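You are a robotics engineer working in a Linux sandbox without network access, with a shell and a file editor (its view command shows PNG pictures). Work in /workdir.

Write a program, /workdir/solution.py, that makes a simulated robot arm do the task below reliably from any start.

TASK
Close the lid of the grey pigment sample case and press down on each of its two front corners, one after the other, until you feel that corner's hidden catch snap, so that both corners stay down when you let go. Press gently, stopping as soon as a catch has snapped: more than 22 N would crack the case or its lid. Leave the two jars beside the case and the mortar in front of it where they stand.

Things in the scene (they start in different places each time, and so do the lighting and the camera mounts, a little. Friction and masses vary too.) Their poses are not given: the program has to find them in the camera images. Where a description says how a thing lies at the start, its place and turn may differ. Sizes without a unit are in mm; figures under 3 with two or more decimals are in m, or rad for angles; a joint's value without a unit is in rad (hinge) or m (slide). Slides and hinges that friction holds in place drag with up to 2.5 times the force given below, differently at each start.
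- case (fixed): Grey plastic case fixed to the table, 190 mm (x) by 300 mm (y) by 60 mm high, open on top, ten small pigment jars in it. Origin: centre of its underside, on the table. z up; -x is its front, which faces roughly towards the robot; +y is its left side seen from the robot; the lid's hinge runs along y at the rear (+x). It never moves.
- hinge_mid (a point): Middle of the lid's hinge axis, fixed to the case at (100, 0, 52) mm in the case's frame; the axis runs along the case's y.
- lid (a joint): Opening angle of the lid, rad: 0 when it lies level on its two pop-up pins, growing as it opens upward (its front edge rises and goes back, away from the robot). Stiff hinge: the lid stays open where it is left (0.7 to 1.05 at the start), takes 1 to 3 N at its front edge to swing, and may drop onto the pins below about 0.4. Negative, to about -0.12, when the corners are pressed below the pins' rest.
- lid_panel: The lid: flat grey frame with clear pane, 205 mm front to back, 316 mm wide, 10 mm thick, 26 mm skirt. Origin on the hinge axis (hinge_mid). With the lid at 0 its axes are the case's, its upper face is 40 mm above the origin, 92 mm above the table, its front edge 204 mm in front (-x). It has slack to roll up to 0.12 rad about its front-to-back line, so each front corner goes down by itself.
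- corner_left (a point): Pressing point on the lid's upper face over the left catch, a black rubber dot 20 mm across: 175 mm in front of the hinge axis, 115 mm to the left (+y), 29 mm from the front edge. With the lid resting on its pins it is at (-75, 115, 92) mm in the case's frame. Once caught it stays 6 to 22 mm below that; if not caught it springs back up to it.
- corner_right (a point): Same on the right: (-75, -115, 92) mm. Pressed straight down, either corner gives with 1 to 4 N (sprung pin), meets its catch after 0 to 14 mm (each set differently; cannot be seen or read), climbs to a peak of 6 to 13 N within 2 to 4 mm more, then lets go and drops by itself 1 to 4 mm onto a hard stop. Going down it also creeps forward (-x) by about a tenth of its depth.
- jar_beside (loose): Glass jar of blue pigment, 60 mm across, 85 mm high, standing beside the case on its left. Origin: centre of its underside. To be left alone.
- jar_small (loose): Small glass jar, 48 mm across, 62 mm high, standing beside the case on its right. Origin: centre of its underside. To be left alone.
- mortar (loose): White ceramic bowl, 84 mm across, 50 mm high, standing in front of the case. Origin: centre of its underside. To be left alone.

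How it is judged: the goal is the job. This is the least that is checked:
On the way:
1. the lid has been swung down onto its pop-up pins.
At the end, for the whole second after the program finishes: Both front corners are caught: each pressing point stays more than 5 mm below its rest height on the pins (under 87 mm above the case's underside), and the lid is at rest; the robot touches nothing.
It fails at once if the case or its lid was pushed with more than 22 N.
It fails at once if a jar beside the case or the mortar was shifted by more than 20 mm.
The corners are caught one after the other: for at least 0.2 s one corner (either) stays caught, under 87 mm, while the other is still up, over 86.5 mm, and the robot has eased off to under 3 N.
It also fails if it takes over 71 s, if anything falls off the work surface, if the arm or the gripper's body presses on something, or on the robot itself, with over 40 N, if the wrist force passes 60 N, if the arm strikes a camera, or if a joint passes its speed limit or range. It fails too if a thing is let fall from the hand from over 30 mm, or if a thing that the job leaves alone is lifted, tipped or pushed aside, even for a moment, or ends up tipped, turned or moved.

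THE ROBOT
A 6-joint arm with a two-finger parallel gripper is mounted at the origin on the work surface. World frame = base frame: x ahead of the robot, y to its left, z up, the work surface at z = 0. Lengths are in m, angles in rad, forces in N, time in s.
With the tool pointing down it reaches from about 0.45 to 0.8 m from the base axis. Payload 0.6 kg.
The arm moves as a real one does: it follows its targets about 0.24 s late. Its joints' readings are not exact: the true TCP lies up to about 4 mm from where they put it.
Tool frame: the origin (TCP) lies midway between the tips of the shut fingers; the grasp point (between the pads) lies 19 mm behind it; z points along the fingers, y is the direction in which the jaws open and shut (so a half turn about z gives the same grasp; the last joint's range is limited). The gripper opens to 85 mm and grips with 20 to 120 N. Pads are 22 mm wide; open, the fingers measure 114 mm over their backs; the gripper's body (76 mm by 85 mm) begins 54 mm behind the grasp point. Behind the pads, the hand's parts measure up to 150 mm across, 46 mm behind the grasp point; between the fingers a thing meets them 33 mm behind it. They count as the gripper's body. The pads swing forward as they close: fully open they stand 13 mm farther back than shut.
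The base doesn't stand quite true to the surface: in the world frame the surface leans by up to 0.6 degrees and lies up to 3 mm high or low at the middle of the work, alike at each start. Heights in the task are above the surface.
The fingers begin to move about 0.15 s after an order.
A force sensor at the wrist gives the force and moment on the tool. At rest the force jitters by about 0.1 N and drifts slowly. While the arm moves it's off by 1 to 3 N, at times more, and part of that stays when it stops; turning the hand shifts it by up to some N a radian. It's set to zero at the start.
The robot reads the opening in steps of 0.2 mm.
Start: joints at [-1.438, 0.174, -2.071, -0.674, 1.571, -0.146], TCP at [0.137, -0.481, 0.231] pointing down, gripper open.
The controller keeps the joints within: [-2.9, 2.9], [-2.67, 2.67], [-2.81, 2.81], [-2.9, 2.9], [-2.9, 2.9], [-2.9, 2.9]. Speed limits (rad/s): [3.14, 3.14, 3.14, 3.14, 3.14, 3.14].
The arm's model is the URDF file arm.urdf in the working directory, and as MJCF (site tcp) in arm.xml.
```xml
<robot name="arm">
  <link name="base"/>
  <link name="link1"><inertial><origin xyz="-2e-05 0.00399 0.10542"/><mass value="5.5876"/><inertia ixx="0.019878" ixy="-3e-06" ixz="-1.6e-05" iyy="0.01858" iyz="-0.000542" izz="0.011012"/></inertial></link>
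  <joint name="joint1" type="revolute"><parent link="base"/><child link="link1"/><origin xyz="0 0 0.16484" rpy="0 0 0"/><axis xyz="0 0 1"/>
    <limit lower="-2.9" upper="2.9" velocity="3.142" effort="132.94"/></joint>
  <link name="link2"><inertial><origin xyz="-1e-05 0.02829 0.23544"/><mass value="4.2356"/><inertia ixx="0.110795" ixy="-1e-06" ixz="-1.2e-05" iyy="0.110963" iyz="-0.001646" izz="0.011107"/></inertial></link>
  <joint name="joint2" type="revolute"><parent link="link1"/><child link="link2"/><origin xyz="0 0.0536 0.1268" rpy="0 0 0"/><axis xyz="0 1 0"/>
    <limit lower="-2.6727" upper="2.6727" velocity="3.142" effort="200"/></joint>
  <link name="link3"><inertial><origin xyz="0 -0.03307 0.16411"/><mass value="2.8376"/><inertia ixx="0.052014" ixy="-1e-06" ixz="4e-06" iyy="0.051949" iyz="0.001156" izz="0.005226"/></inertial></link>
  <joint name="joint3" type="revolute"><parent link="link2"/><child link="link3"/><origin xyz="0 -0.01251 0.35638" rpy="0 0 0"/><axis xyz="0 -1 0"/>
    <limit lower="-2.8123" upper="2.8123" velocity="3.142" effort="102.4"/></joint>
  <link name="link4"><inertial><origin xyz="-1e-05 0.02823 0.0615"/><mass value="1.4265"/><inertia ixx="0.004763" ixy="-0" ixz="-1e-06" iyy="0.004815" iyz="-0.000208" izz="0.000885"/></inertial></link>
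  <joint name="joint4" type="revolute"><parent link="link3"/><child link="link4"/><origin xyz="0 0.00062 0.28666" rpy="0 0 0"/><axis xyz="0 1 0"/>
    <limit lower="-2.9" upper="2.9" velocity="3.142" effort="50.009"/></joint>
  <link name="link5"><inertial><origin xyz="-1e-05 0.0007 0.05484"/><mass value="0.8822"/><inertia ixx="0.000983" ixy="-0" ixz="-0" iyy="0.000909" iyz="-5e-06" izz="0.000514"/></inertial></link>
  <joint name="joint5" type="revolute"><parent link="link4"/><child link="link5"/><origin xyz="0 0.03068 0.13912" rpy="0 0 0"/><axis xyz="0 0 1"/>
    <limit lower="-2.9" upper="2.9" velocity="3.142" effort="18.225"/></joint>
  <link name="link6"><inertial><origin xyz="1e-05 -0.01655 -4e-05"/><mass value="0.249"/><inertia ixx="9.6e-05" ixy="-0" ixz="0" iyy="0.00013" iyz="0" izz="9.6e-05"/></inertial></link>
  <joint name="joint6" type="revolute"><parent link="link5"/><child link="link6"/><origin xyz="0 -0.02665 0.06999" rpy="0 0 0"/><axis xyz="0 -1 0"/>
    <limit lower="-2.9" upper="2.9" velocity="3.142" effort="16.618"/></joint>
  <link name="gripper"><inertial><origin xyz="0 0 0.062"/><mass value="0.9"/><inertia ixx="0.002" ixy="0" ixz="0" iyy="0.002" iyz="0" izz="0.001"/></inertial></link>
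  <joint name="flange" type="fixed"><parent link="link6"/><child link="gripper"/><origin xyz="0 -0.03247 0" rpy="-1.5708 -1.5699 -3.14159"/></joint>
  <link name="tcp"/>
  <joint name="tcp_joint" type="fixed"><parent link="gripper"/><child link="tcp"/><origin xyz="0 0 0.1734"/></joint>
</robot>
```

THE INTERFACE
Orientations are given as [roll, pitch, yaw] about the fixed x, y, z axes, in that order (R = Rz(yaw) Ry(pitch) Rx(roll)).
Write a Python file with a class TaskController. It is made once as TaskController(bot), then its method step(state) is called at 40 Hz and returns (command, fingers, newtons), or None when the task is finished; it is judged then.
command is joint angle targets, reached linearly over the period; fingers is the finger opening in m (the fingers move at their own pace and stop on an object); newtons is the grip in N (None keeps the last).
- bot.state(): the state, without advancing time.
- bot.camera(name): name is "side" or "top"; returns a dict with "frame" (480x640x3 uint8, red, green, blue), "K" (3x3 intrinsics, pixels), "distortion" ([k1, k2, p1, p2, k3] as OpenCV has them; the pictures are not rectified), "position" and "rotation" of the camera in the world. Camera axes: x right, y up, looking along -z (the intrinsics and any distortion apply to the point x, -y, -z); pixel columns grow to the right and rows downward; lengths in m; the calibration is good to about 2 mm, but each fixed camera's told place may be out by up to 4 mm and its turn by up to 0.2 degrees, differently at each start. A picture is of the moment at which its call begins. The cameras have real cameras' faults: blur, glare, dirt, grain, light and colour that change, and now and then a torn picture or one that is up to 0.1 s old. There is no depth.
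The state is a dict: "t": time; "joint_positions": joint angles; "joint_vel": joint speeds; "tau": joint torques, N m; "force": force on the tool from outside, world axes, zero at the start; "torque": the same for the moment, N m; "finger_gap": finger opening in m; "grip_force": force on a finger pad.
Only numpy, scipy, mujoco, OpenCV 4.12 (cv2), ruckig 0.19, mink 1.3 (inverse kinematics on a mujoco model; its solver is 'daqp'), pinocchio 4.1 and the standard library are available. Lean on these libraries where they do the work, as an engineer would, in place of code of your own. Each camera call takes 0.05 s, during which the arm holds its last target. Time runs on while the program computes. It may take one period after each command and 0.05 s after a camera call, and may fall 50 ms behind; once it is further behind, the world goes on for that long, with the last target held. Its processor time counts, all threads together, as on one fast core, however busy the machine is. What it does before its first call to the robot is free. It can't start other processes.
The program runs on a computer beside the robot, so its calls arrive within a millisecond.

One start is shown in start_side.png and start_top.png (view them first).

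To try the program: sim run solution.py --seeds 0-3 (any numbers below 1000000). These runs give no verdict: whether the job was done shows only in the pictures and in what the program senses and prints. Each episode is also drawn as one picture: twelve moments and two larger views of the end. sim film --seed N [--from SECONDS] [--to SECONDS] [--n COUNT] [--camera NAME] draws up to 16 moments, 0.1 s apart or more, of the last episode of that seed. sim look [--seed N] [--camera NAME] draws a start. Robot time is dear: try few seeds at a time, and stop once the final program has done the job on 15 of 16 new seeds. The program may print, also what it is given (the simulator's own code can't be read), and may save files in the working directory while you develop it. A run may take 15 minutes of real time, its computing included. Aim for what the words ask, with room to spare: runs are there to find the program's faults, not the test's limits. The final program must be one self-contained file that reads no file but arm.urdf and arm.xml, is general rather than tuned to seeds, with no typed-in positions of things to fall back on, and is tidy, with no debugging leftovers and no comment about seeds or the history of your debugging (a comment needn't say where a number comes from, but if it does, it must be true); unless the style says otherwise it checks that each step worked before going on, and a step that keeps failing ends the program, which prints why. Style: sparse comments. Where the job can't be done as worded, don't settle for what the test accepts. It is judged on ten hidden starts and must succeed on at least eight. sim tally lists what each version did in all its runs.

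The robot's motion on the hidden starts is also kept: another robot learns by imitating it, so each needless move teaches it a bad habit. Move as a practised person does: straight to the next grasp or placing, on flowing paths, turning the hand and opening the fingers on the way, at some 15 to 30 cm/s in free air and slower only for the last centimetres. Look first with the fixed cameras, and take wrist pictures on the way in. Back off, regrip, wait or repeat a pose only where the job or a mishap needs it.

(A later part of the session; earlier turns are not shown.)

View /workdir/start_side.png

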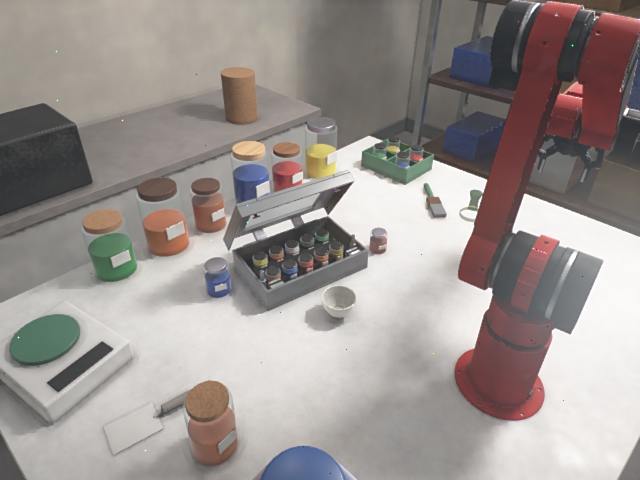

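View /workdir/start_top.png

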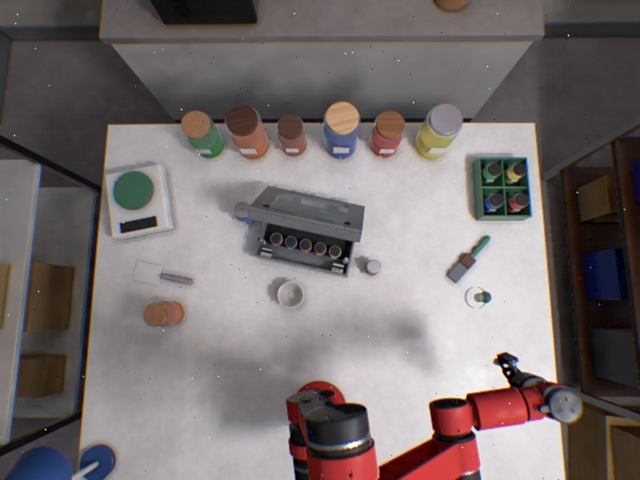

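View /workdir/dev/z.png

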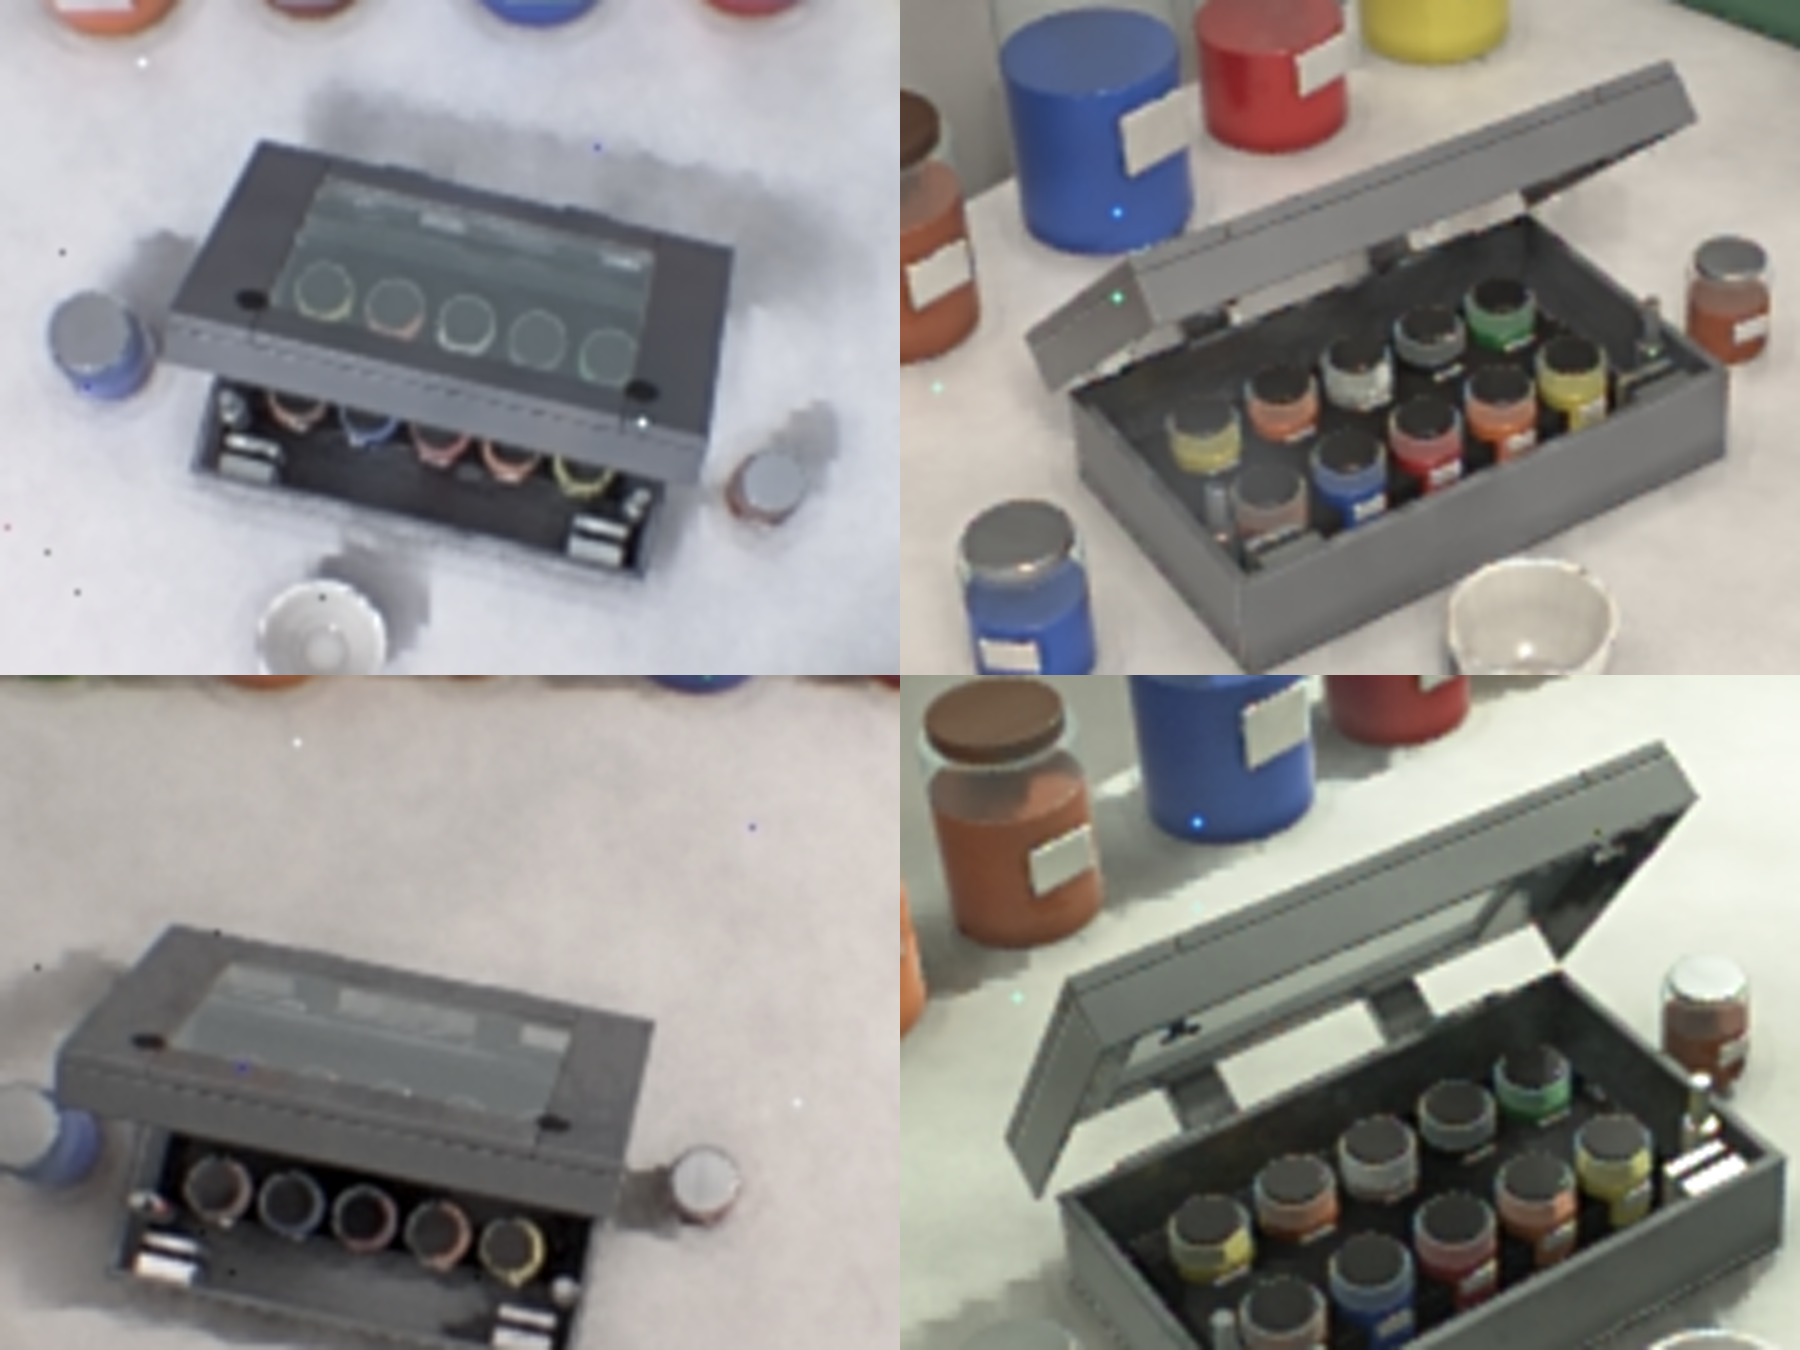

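```bash
cd /workdir; cat > dev/vis.py <<'E'
import itertools
import cv2
import numpy as np
from scipy.optimize import least_squares
from scipy.spatial.transform import Rotation

cv2.setNumThreads(1)

HINGE = np.array([0.100, 0.0, 0.052])
CASE_BOX = np.array(list(itertools.product((-0.095, 0.095), (-0.150, 0.150), (0.0, 0.060))))
LID_BOX = np.array(list(itertools.product((-0.204, 0.001), (-0.158, 0.158), (0.004, 0.040))))


def rot(axis, angle):
    return Rotation.from_euler(axis, angle).as_matrix()


def case_to_world(pose, points):
    """pose is (x, y, z, yaw, lid angle)."""
    return points @ rot("z", pose[3]).T + pose[:3]


def lid_to_world(pose, points):
    return case_to_world(pose, points @ rot("y", pose[4]).T + HINGE)


def box_corners(pose):
    return np.vstack([case_to_world(pose, CASE_BOX), lid_to_world(pose, LID_BOX)])


class View:
    """One camera's rectified picture, as log brightness and its gradient."""

    def __init__(self, shots):
        shot = shots[0]
        self.K, self.position = shot["K"], shot["position"]
        self.axes = rot("xyz", shot["rotation"]) * [1, -1, -1]
        a, b, c = (cv2.cvtColor(s["frame"], cv2.COLOR_RGB2GRAY) for s in shots)
        grey = np.maximum(np.minimum(a, b), np.minimum(np.maximum(a, b), c))
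        grey = cv2.undistort(cv2.medianBlur(grey, 3), self.K, shot["distortion"])
        self.light = np.log(grey.astype(np.float32) + 20)
        self.coarse, self.fine = self.gradient(2.0), self.gradient(0.8)

    def gradient(self, sigma):
        smooth = cv2.GaussianBlur(self.light, None, sigma)
        return cv2.merge([cv2.Sobel(smooth, -1, *d, scale=sigma / 8) for d in ((1, 0), (0, 1))])

    def project(self, points):
        rays = (points - self.position) @ self.axes @ self.K.T
        return rays[..., :2] / rays[..., 2:]

    def outline(self, pose, spacing):
        """Points on the joint silhouette of case and lid, as weights of the box corners, and their outward normals."""
        pixels = self.project(box_corners(pose)).astype(np.float32)
        hulls = [cv2.convexHull(pixels[k:k + 8], returnPoints=False)[:, 0] + k for k in (0, 8)]
        weights, normals = [], []
        for hull, other in (hulls, hulls[::-1]):
            for i, j in zip(hull, np.roll(hull, -1)):
                edge = pixels[j] - pixels[i]
                length = np.hypot(*edge)
                count = int(length / spacing)
                for s in (np.arange(count) + 0.5) / max(count, 1):
                    if cv2.pointPolygonTest(pixels[other], (pixels[i] + s * edge).tolist(), True) < -2:
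                        weights.append(np.zeros(16))
                        weights[-1][[i, j]] = 1 - s, s
                        normals.append([edge[1] / length, -edge[0] / length])
        return np.array(weights), np.array(normals)


def sample(image, pixels):
    return cv2.remap(image, pixels.astype(np.float32), None, cv2.INTER_LINEAR)


def brightening(gradient, pixels, normals):
    g = sample(gradient, pixels)
    return g[..., 0] * normals[:, 0] + g[..., 1] * normals[:, 1]


def darkest_patch(top):
    """Middle of the darkest case-sized patch of the table within the arm's reach."""
    xs, ys = np.arange(0.30, 0.92, 0.01), np.arange(-0.50, 0.50, 0.01)
    grid = np.stack(np.meshgrid(xs, ys, [0.06], indexing="ij"), -1)[:, :, 0]
    light = sample(top.light, top.project(grid))
    contrast = (cv2.blur(light, (43, 33)) - cv2.blur(light, (29, 19)))[12:-12, 15:-15]
    i, j = np.unravel_index(contrast.argmax(), contrast.shape)
    return xs[i + 12], ys[j + 15]


def search_poses(views, x, y):
    """The best few poses of a grid around (x, y)."""
    steps = np.arange(-0.064, 0.065, 0.008)
    shifts = np.array(list(itertools.product(steps, steps, [0.0])))
    found = []
    for yaw, angle in itertools.product(np.arange(-0.56, 0.57, 0.08), (0.70, 0.82, 0.94, 1.06)):
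        pose = np.array([x, y, 0.0, yaw, angle])
        score = 0
        for view in views:
            weights, normals = view.outline(pose, 10)
            pixels = view.project(weights @ box_corners(pose) + shifts[:, None])
            score = score + np.tanh(brightening(view.coarse, pixels, normals) / 0.1).mean(1)
        pose[:3] += shifts[score.argmax()]
        found.append((score.max(), pose))
    return [pose for _, pose in sorted(found, key=lambda f: -f[0])[:3]]


def refine_pose(views, pose):
    """Snap the outline to the pictures' edges; returns the pose and the share of outline that fits in each view."""
    state = np.r_[pose, np.zeros(2 * len(views))]
    for reach in (5, 3, 2):
        offsets = np.arange(-reach, reach + 0.1, 0.25)
        matches = []
        for view, slip in zip(views, state[5:].reshape(-1, 2)):
            weights, normals = view.outline(state, 4)
            probes = view.project(weights @ box_corners(state)) + slip + offsets[:, None, None] * normals
            rise = brightening(view.fine, probes, normals)
            best = rise.argmax(0)
            valid = (rise.max(0) > 0.015) & (best > 0) & (best < len(offsets) - 1)
            matches.append((weights, normals, probes[best, np.arange(len(best))], valid))

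        def misses(s):
            corners = box_corners(s)
            return [((view.project(w @ corners) + slip - target) * n).sum(1)[valid]
                    for view, slip, (w, n, target, valid) in zip(views, s[5:].reshape(-1, 2), matches)]

        # The small image slips absorb the error in each camera's told pose.
        state = least_squares(lambda s: np.concatenate(misses(s) + [s[5:] * 0.4, [s[2] / 0.004]]), state,
                              loss="soft_l1", f_scale=0.5, x_scale="jac", max_nfev=6).x
    return state, [np.sum(np.abs(m) < 1) / len(match[0]) for m, match in zip(misses(state), matches)]


def locate_case(top, side):
    views = top, side
    fits = [refine_pose(views, pose) for pose in search_poses(views, *darkest_patch(top))]
    return max(fits, key=lambda fit: sum(fit[1])), fits
E
cat > dev/tv.py <<'E'
import sys,pickle,time,glob; sys.path.insert(0,'dev')
from vis import *
np.set_printoptions(precision=3,suppress=True,linewidth=200)
T=[]
for f in sorted(glob.glob('data/g*.pkl')):
    d=pickle.load(open(f,'rb')); t=time.process_time()
    V=[View(d['top']),View(d['side'])]
    (p,q),fits=locate_case(*V); t=time.process_time()-t
    print(f,p,np.array(q),'seed',np.array(darkest_patch(V[0]))-p[:2],'%.2f'%t,np.ptp([a[0][:5] for a in fits],axis=0))
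    for v,n,sl in zip(V,('top','side'),p[5:].reshape(2,2)):
        c=d[n][0]; im=cv2.undistort(c['frame'],c['K'],c['distortion'])[...,::-1]
        u=v.project(p[:3]+[0,0,.08]); M=np.array([[2.4,0,240-2.4*u[0]],[0,2.4,180-2.4*u[1]]])
        im=cv2.warpAffine(im,M,(480,360),flags=cv2.INTER_CUBIC)
        w,nn=v.outline(p,4)
        for a,b in zip(v.project(w@box_corners(p))+sl,nn):
            a=M@np.r_[a,1]; cv2.circle(im,tuple(np.round(a).astype(int)),1,(0,0,255),-1)
        for a in v.project(lid_to_world(p,np.array([[-.175,.115,.04],[-.175,-.115,.04]])))+sl:
            cv2.circle(im,tuple(np.round(M@np.r_[a,1]).astype(int)),1,(0,255,0),-1)
        T.append(im)
cv2.imwrite('dev/z.png',np.vstack([np.hstack(T[i:i+4]) for i in range(0,16,4)]))
cv2.imwrite('dev/z2.png',np.vstack([np.hstack(T[i:i+4]) for i in range(16,28,4)]))
E
OMP_NUM_THREADS=1 python dev/tv.py
```

View /workdir/dev/z.png

```text
data/g000.pkl [ 0.487  0.141  0.001  0.194  0.94  -2.164  0.167  0.162  3.532] [0.767 0.961] seed [ 0.013 -0.001] 0.39 [0.061 0.031 0.004 0.012 0.065]
data/g001.pkl [ 0.552 -0.007 -0.008 -0.259  0.737 -3.697  0.988 -0.64  -0.994] [0.654 0.917] seed [-0.002 -0.003] 0.36 [0.    0.003 0.013 0.005 0.009]
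data/g002.pkl [ 0.485  0.005 -0.003  0.049  0.938 -0.635  0.251 -0.787 -0.5  ] [0.756 0.879] seed [-0.045  0.005] 0.36 [0.001 0.    0.    0.001 0.   ]
data/g003.pkl [ 0.566  0.119 -0.011 -0.004  0.979 -3.083 -0.607 -4.456 -0.46 ] [0.691 0.658] seed [0.004 0.011] 0.38 [0.007 0.008 0.01  0.001 0.189]
data/g004.pkl [ 0.512  0.121 -0.01  -0.131  0.883 -2.034  1.15  -0.704 -1.208] [0.585 0.933] seed [0.028 0.009] 0.38 [0.005 0.001 0.008 0.004 0.184]
data/g005.pkl [ 0.608  0.022  0.    -0.034  0.865 -1.202  0.594 -2.419  1.272] [0.704 0.682] seed [0.002 0.008] 0.37 [0.008 0.    0.012 0.003 0.164]
data/g006.pkl [ 0.451  0.245 -0.015  0.165  0.761  2.179 -2.679  1.405 -7.611] [0.753 0.783] seed [ 0.019 -0.005] 0.39 [0.001 0.007 0.007 0.001 0.001]
data/g007.pkl [ 0.513  0.023 -0.011 -0.08   0.863 -0.128 -0.19  -0.726 -3.683] [0.744 0.94 ] seed [0.007 0.007] 0.37 [0.    0.    0.001 0.001 0.002]
data/g008.pkl [ 0.591  0.102 -0.006 -0.165  0.708 -0.517  0.13  -1.975 -1.149] [0.577 0.875] seed [-0.071 -0.002] 0.37 [0.    0.002 0.    0.001 0.001]
data/g009.pkl [ 0.588  0.09  -0.002  0.044  0.78  -0.442  1.09   0.233  3.575] [0.829 0.887] seed [ 0.002 -0.   ] 0.36 [0.001 0.001 0.01  0.002 0.189]
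data/g010.pkl [ 0.467  0.136 -0.003 -0.192  0.99  -2.338 -1.515 -4.567 -0.246] [0.556 0.844] seed [0.003 0.014] 0.37 [0.018 0.01  0.003 0.007 0.054]
data/g011.pkl [ 0.494 -0.167 -0.014  0.13   0.979 -1.488  1.825 -1.032 -2.703] [0.877 0.704] seed [-0.014 -0.003] 0.34 [0.001 0.001 0.001 0.    0.   ]
data/g012.pkl [ 0.563 -0.163 -0.006 -0.21   1.012  0.211  1.268 -0.402  0.764] [0.595 0.721] seed [ 0.007 -0.007] 0.33 [0.001 0.003 0.014 0.009 0.312]
data/g013.pkl [ 0.521  0.035 -0.005 -0.276  0.983 -1.628  0.092 -0.111  0.456] [0.802 0.798] seed [ 0.019 -0.005] 0.37 [0.004 0.003 0.01  0.002 0.284]
```

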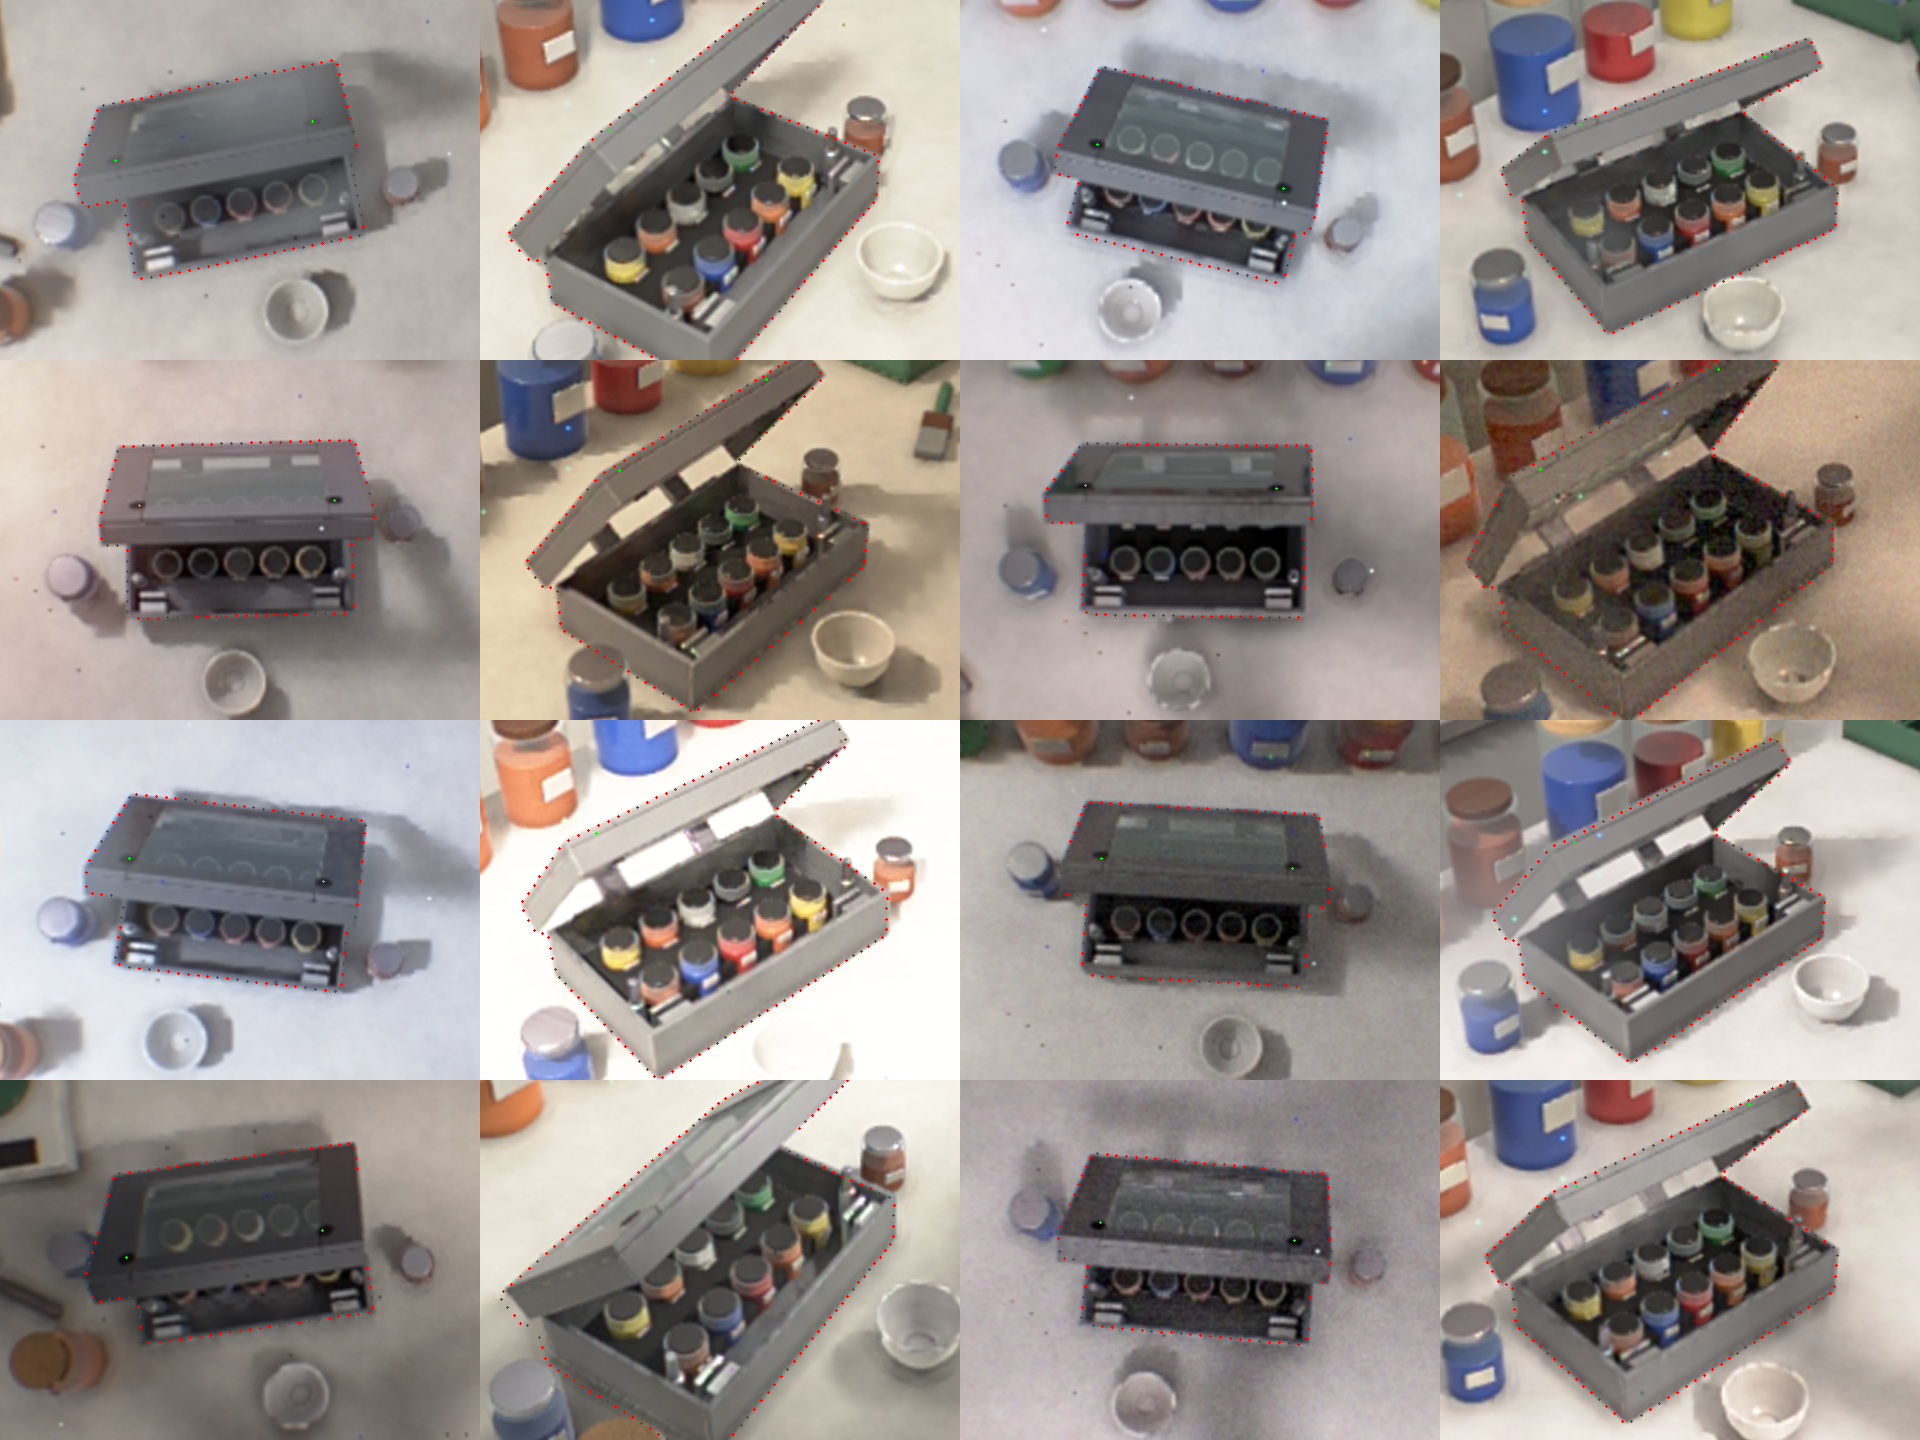

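```bash
cd /workdir; python - <<'E'
s=open('dev/vis.py').read()
a=s.index('def refine_pose'); b=s.index('def locate_case')
s=s[:a]+'''def refine_pose(views, pose):
    """Snap the outline to the pictures' edges; returns the pose and the share of outline that fits in each view."""
    # Each view also gets an image shift (error in the camera's told pose) and a swell (blur, glare), in pixels.
    state = np.r_[pose, np.zeros(3 * len(views))]
    prior = np.r_[0, 0, 1 / 0.002, 0, 0, np.tile([1.0, 1.0, 2.0], len(views))]
    for reach in (5, 4, 3, 2, 2):
        offsets = np.arange(-reach, reach + 0.1, 0.25)
        corners = box_corners(state)
        nudged = np.array([box_corners(state[:5] + step) for step in 1e-5 * np.eye(5)])
        rows, misses, shares = [np.diag(prior)], [-prior * state], []
        for k, view in enumerate(views):
            own = slice(5 + 3 * k, 8 + 3 * k)
            weights, normals = view.outline(state, 4)
            pixels = view.project(weights @ corners)
            jacobian = np.zeros((len(pixels), len(state)))
            jacobian[:, :5] = ((view.project(weights @ nudged) - pixels) * normals).sum(2).T / 1e-5
            jacobian[:, own] = np.c_[normals, np.ones(len(normals))]
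            along = offsets[:, None] + jacobian[:, own] @ state[own]
            rise = brightening(view.fine, pixels + along[..., None] * normals, normals)
            miss = offsets[rise.argmax(0)]
            found = (rise.max(0) > 0.015) & (np.abs(miss) < reach)
            trust = 0.8 * found / np.hypot(1, 3 * miss / reach)
            rows.append(jacobian * trust[:, None])
            misses.append(miss * trust)
            shares.append(np.mean(found & (np.abs(miss) <= 1)))
        state = state + np.linalg.lstsq(np.vstack(rows), np.concatenate(misses), rcond=None)[0]
    return state, shares


'''+s[b:]
s=s.replace('''        self.light = np.log(grey.astype(np.float32) + 20)
''','''        self.light = grey.astype(np.float32) + 20
''').replace('''        return cv2.merge([cv2.Sobel(smooth, -1, *d, scale=sigma / 8) for d in ((1, 0), (0, 1))])''','''        level = cv2.blur(self.light, (11, 11))
        return cv2.merge([cv2.Sobel(smooth, -1, *d, scale=sigma / 8) / level for d in ((1, 0), (0, 1))])''')
s=s.replace('def darkest_patch(top):','def darkest_patch(views):').replace("light = sample(top.light, top.project(grid))","light = sum(np.log(sample(view.light, view.project(grid)) + 1) for view in views)").replace('darkest_patch(top))','darkest_patch(views))')
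open('dev/vis.py','w').write(s)
s=open('dev/tv.py').read().replace('p[5:].reshape(2,2)','p[5:].reshape(2,3)[:,:2]').replace('darkest_patch(V[0])','darkest_patch(V)')
open('dev/tv.py','w').write(s)
E
OMP_NUM_THREADS=1 python dev/tv.py
```

View /workdir/dev/z2.png

```text
data/g000.pkl [ 0.483  0.147 -0.001  0.191  0.941 -0.402 -1.076  0.111  0.765  1.097 -0.243] [0.782 0.961] seed [0.007 0.013] 0.36 [0.    0.    0.    0.001 0.002]
data/g001.pkl [ 0.55  -0.    -0.    -0.262  0.738 -0.915 -0.457 -0.924  0.673 -0.082 -0.408] [0.802 0.927] seed [ 0.   -0.01] 0.31 [0.001 0.    0.    0.002 0.001]
data/g002.pkl [ 0.484  0.008  0.     0.047  0.936  0.241  0.003 -0.281 -0.18  -0.221 -0.234] [0.793 0.897] seed [-0.004  0.002] 0.35 [0.    0.    0.    0.001 0.   ]
data/g003.pkl [ 0.567  0.129 -0.001 -0.001  0.973  0.477 -0.074 -0.647 -0.507  0.594 -0.519] [0.699 0.68 ] seed [0.003 0.001] 0.39 [0.002 0.    0.    0.004 0.178]
data/g004.pkl [ 0.507  0.126  0.    -0.131  0.88  -0.137  0.196 -0.485 -0.145 -0.077 -0.466] [0.706 0.967] seed [0.003 0.004] 0.37 [0.001 0.001 0.    0.003 0.168]
data/g005.pkl [ 0.608  0.028 -0.    -0.034  0.866  0.656  0.429  0.084 -0.725  0.123 -0.31 ] [0.704 0.736] seed [-0.008  0.002] 0.31 [0.002 0.001 0.    0.006 0.155]
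data/g006.pkl [ 0.456  0.236  0.     0.17   0.758 -0.127 -0.742 -0.567  0.49   0.005  0.119] [0.872 0.806] seed [0.014 0.004] 0.38 [0.    0.001 0.    0.001 0.001]
data/g007.pkl [ 0.514  0.023  0.    -0.079  0.858  0.183  0.289 -0.704 -0.349 -0.179 -0.159] [0.916 0.966] seed [-0.004 -0.003] 0.35 [0.    0.    0.    0.001 0.   ]
data/g008.pkl [ 0.591  0.105 -0.    -0.164  0.712  0.577  0.376 -0.358 -0.709  0.055 -0.351] [0.61  0.902] seed [-0.011  0.005] 0.36 [0.001 0.    0.    0.001 0.001]
data/g009.pkl [ 0.582  0.095 -0.002  0.041  0.781  0.727 -0.741  0.026 -0.031  1.655 -0.206] [0.807 0.897] seed [-0.002  0.005] 0.33 [0.001 0.001 0.    0.002 0.182]
data/g010.pkl [ 0.474  0.144 -0.001 -0.19   0.991  0.464 -0.379 -0.976 -0.181  0.33  -0.195] [0.705 0.862] seed [-0.004 -0.004] 0.33 [0.012 0.003 0.    0.023 0.047]
data/g011.pkl [ 0.489 -0.16   0.     0.131  0.976  0.13   0.873 -0.615 -0.719 -0.558 -0.352] [0.976 0.743] seed [ 0.001 -0.   ] 0.31 [0.    0.    0.    0.003 0.002]
data/g012.pkl [ 0.559 -0.16  -0.001 -0.212  1.012  0.779  0.045 -0.388 -0.595  0.952 -0.241] [0.56  0.733] seed [-0.009  0.01 ] 0.30 [0.003 0.    0.    0.001 0.185]
data/g013.pkl [ 0.518  0.04  -0.    -0.277  0.982 -0.221 -0.568 -0.114  0.377  0.404 -0.261] [0.852 0.843] seed [-0.008  0.   ] 0.33 [0.002 0.001 0.    0.002 0.278]
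```

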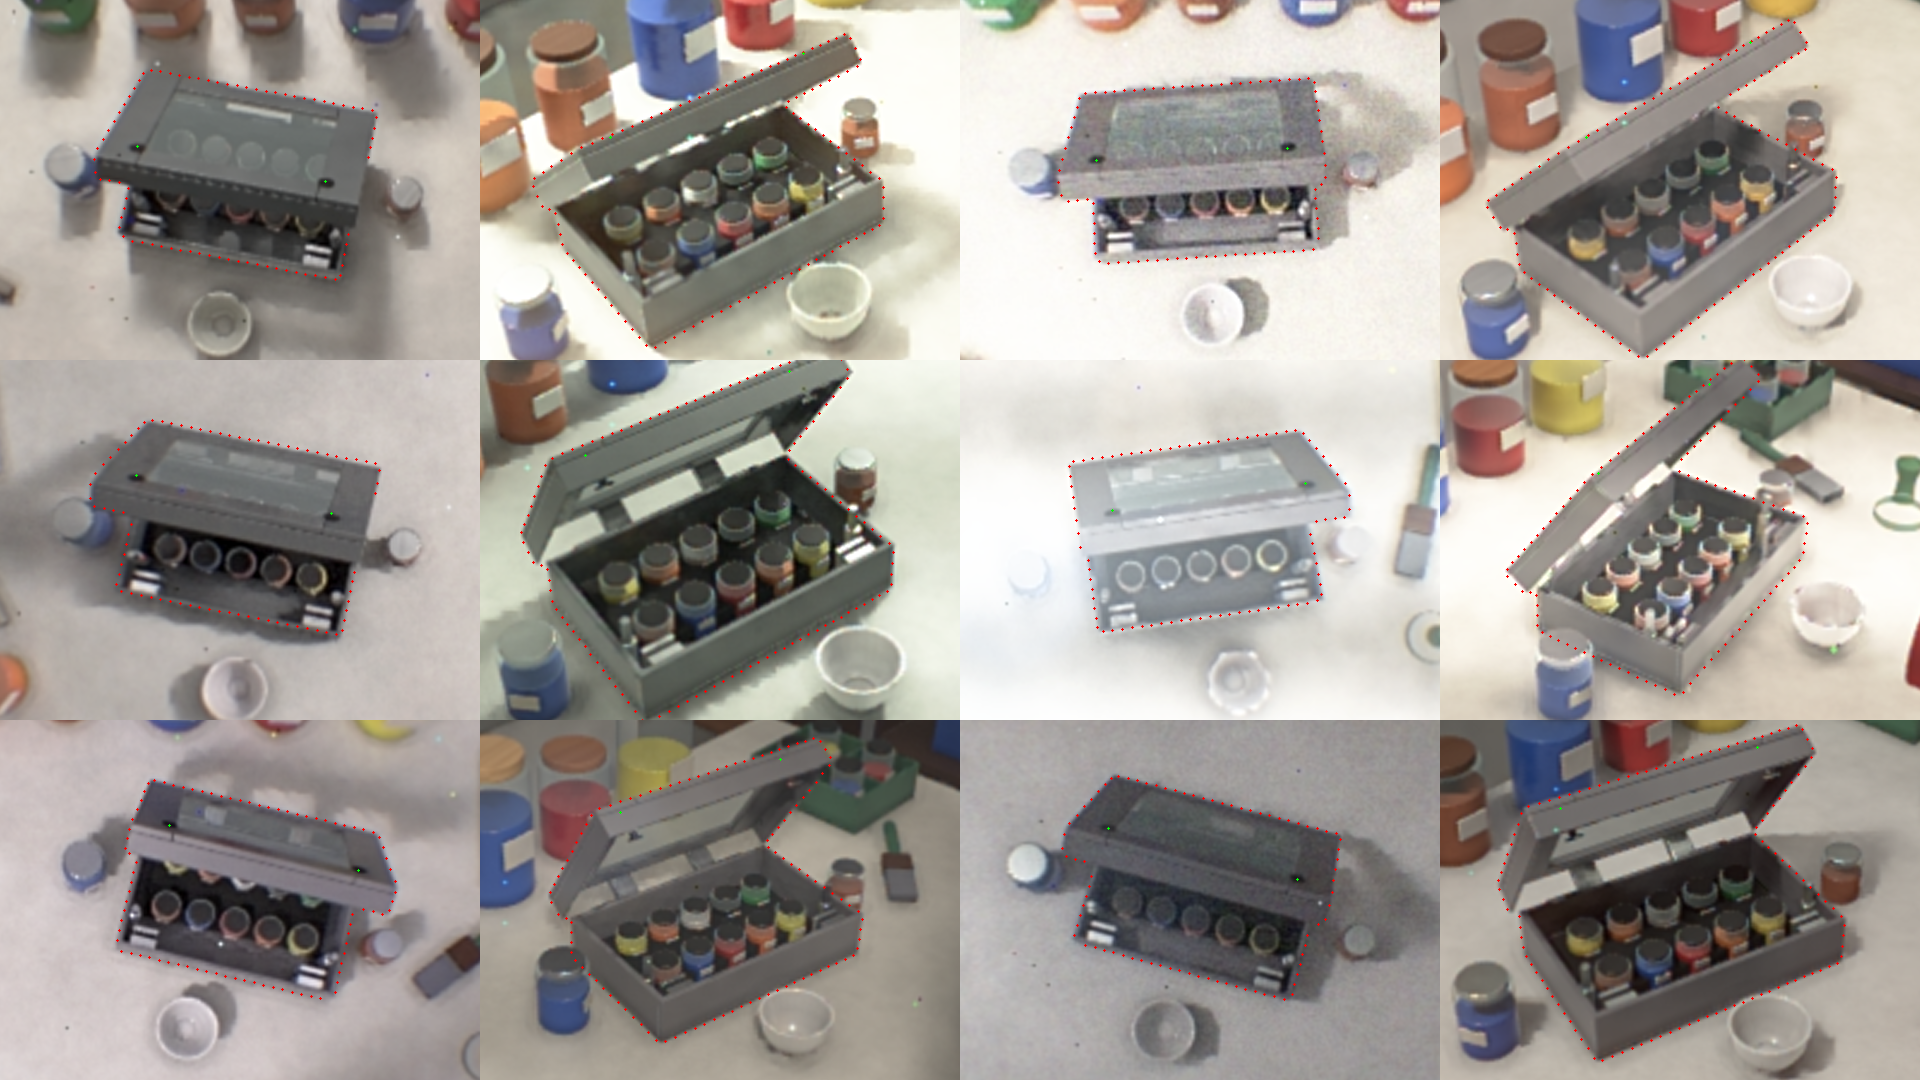

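```bash
cd /workdir; python - <<'E'
import mujoco,numpy as np
np.set_printoptions(precision=3,suppress=True)
m=mujoco.MjModel.from_xml_path('arm.xml');d=mujoco.MjData(m)
d.qpos[:]=[-1.438, 0.174, -2.071, -0.674, 1.571, -0.146];mujoco.mj_forward(m,d);print(d.site_xpos,d.site_xmat.reshape(3,3))
E
cat > dev/ctl0.py <<'E'

import mink, mujoco, ruckig, pickle, os
from scipy.interpolate import BSpline
DT=0.025
class TaskController:
    def __init__(self, bot):
        self.model=mujoco.MjModel.from_xml_path("arm.xml")
        self.cfg=mink.Configuration(self.model); self.meas=mink.Configuration(self.model)
        self.task=mink.FrameTask("tcp","site",1.0,1.0)
        self.bot=bot; self.log=[]; self.gen=self.run(); self.tag=''
    def step(self,st):
        self.st=st
        self.meas.update(st['joint_positions']); self.tcp=self.meas.get_transform_frame_to_world('tcp','site').translation()
        try: next(self.gen)
        except StopIteration:
            pickle.dump((self.log,self.pose),open('/workdir/log_%d.pkl'%(self.pose[0]*1000),'wb')); return None
        self.log.append((st['t'],self.tag,self.goal.copy(),self.tcp.copy(),st['force'],st['torque'],st['joint_positions'],self.cfg.q,st['finger_gap'],st['tau']))
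        return self.cfg.q,0.0,40
    def aim(self,p,yaw):
        self.goal=np.array(p); self.yaw=yaw
        self.task.set_target(mink.SE3.from_rotation_and_translation(mink.SO3.from_rpy_radians(np.pi,0,yaw),self.goal))
        for _ in range(3): self.cfg.integrate_inplace(mink.solve_ik(self.cfg,[self.task],DT,'daqp',1e-9),DT)
    def follow(self,pts,speeds,yaw=None):
        s=np.r_[0,np.cumsum(np.linalg.norm(np.diff(pts,axis=0),axis=1))]
        v=np.minimum(speeds,np.sqrt(2*.4*s+1e-5))
        for i in range(len(s)-2,-1,-1): v[i]=min(v[i],np.sqrt(v[i+1]**2+2*.3*(s[i+1]-s[i])))
        t=np.r_[0,np.cumsum(np.diff(s)/(v[1:]+v[:-1])*2)]
        y0=self.yaw
        for tt in np.arange(DT,t[-1]+DT,DT):
            u=min(1,tt/2.)
            self.aim([np.interp(tt,t,c) for c in pts.T],y0 if yaw is None else y0+(yaw-y0)*u*u*(3-2*u)); yield
    def press(self):
        f0=None; peak=0; z0=self.goal[2]; F=[]
        while z0-self.goal[2]<.04:
            f=self.st['force'][2]; peak=max(peak,f)
            if f>15 or (peak>5 and f<peak-2.5): break
            self.aim(self.goal-[0,0,.004*DT],self.yaw); yield
        print('press',peak,f,self.tcp)
        for i in range(8 if f<15 else 0): yield
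        for i in range(40):
            self.aim(self.goal+[0,0,.008*DT],self.yaw); yield
    def run(self):
        shots={n:[self.bot.camera(n) for i in range(3)] for n in('top','side')}
        (pose,q),_=locate_case(View(shots['top']),View(shots['side'])); pose=self.pose=pose[:5]; print(pose,q)
        self.cfg.update(self.st['joint_positions'])
        T=self.cfg.get_transform_frame_to_world('tcp','site'); self.yaw=T.rotation().compute_yaw_radians(); self.goal=T.translation()
        yaw=pose[3]+np.pi*np.round((self.yaw+1.0-pose[3])/np.pi); print(self.yaw,yaw)
        fw=rot('z',pose[3])[:,0]; up=np.array([0,0,1.])
        def tip(a,y): return lid_to_world(np.r_[pose[:4],a],np.array([-.186,y,.04]))+.011*fw
        a0=pose[4]+.1; e=tip(a0,-.115); n=e-tip(a0-.01,-.115); n/=np.linalg.norm(n)
        P=np.array([self.goal,(self.goal+e)/2+[0.05,-.05,.08],e+.03*n+.09*up,e+.025*n,e])
        A=BSpline(np.r_[[0]*5,[1]*5],P,4)(np.linspace(0,1,200))
        B=np.array([tip(a,-.115) for a in np.linspace(a0,.06,100)[1:]])
        sp=np.r_[np.full(199,.28),np.full(100,.08)]; sp[-1]=.004
        self.tag='swing'; yield from self.follow(np.vstack([A,B]),sp,yaw)
        self.tag='p1'; yield from self.press()
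        e=case_to_world(pose,np.array([-.075,.115,.102]))
        a=self.goal.copy(); a[2]=e[2]+.03
        P=np.array([self.goal,a,e+.03*up,e]); sp=np.full(200,.2); sp[-1]=.004
        self.tag='hop'; yield from self.follow(BSpline(np.r_[[0]*6,[1]*6],P[[0,1,1,2,2,3]],5)(np.linspace(0,1,200)),sp)
        self.tag='p2'; yield from self.press()
        sp=np.full(50,.15); sp[-1]=.001
        self.tag='out'; yield from self.follow(np.linspace(self.goal,self.goal+.06*up,50),sp)
        for i in range(20): yield
E
cat dev/vis.py dev/ctl0.py > dev/exp0.py; sim run dev/exp0.py --seeds 1; ls pics *.pkl
cat > dev/plot.py <<'E'
import sys,pickle,numpy as np
try:
    import matplotlib; print('mpl ok')
except Exception as e: print(e)
E
python dev/plot.py
```

```text
[[ 0.137 -0.481  0.231]] [[ 0.274 -0.962  0.   ]
 [-0.962 -0.274  0.   ]
 [-0.    -0.    -1.   ]]
seed 1: ran (19.62 s, 0.07 s of it while the program computed)
  peaks (forces smoothed over 0.04 s; joint_speed as a share of its limit): {'wrist_N': 16.26, 'joint_speed': 0.19}
  printed:
    [ 5.49939724e-01 -1.75262869e-04 -2.12987402e-04 -2.61576968e-01
      7.38105806e-01] [np.float64(0.8024691358024691), np.float64(0.926605504587156)]
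    -1.2930291005687398 -0.2615769675903044
    press 12.531276272773804 7.1865131781546205 [ 0.4509276  -0.09364235  0.09065091]
    press 13.939059134371046 8.297804005596449 [0.50808719 0.13115528 0.08802433]
seed 1 drawn, picture: /workdir/pics/film_15_1.png
1 run
log_549.pkl

pics:
film_15_1.png
No module named 'matplotlib'
```

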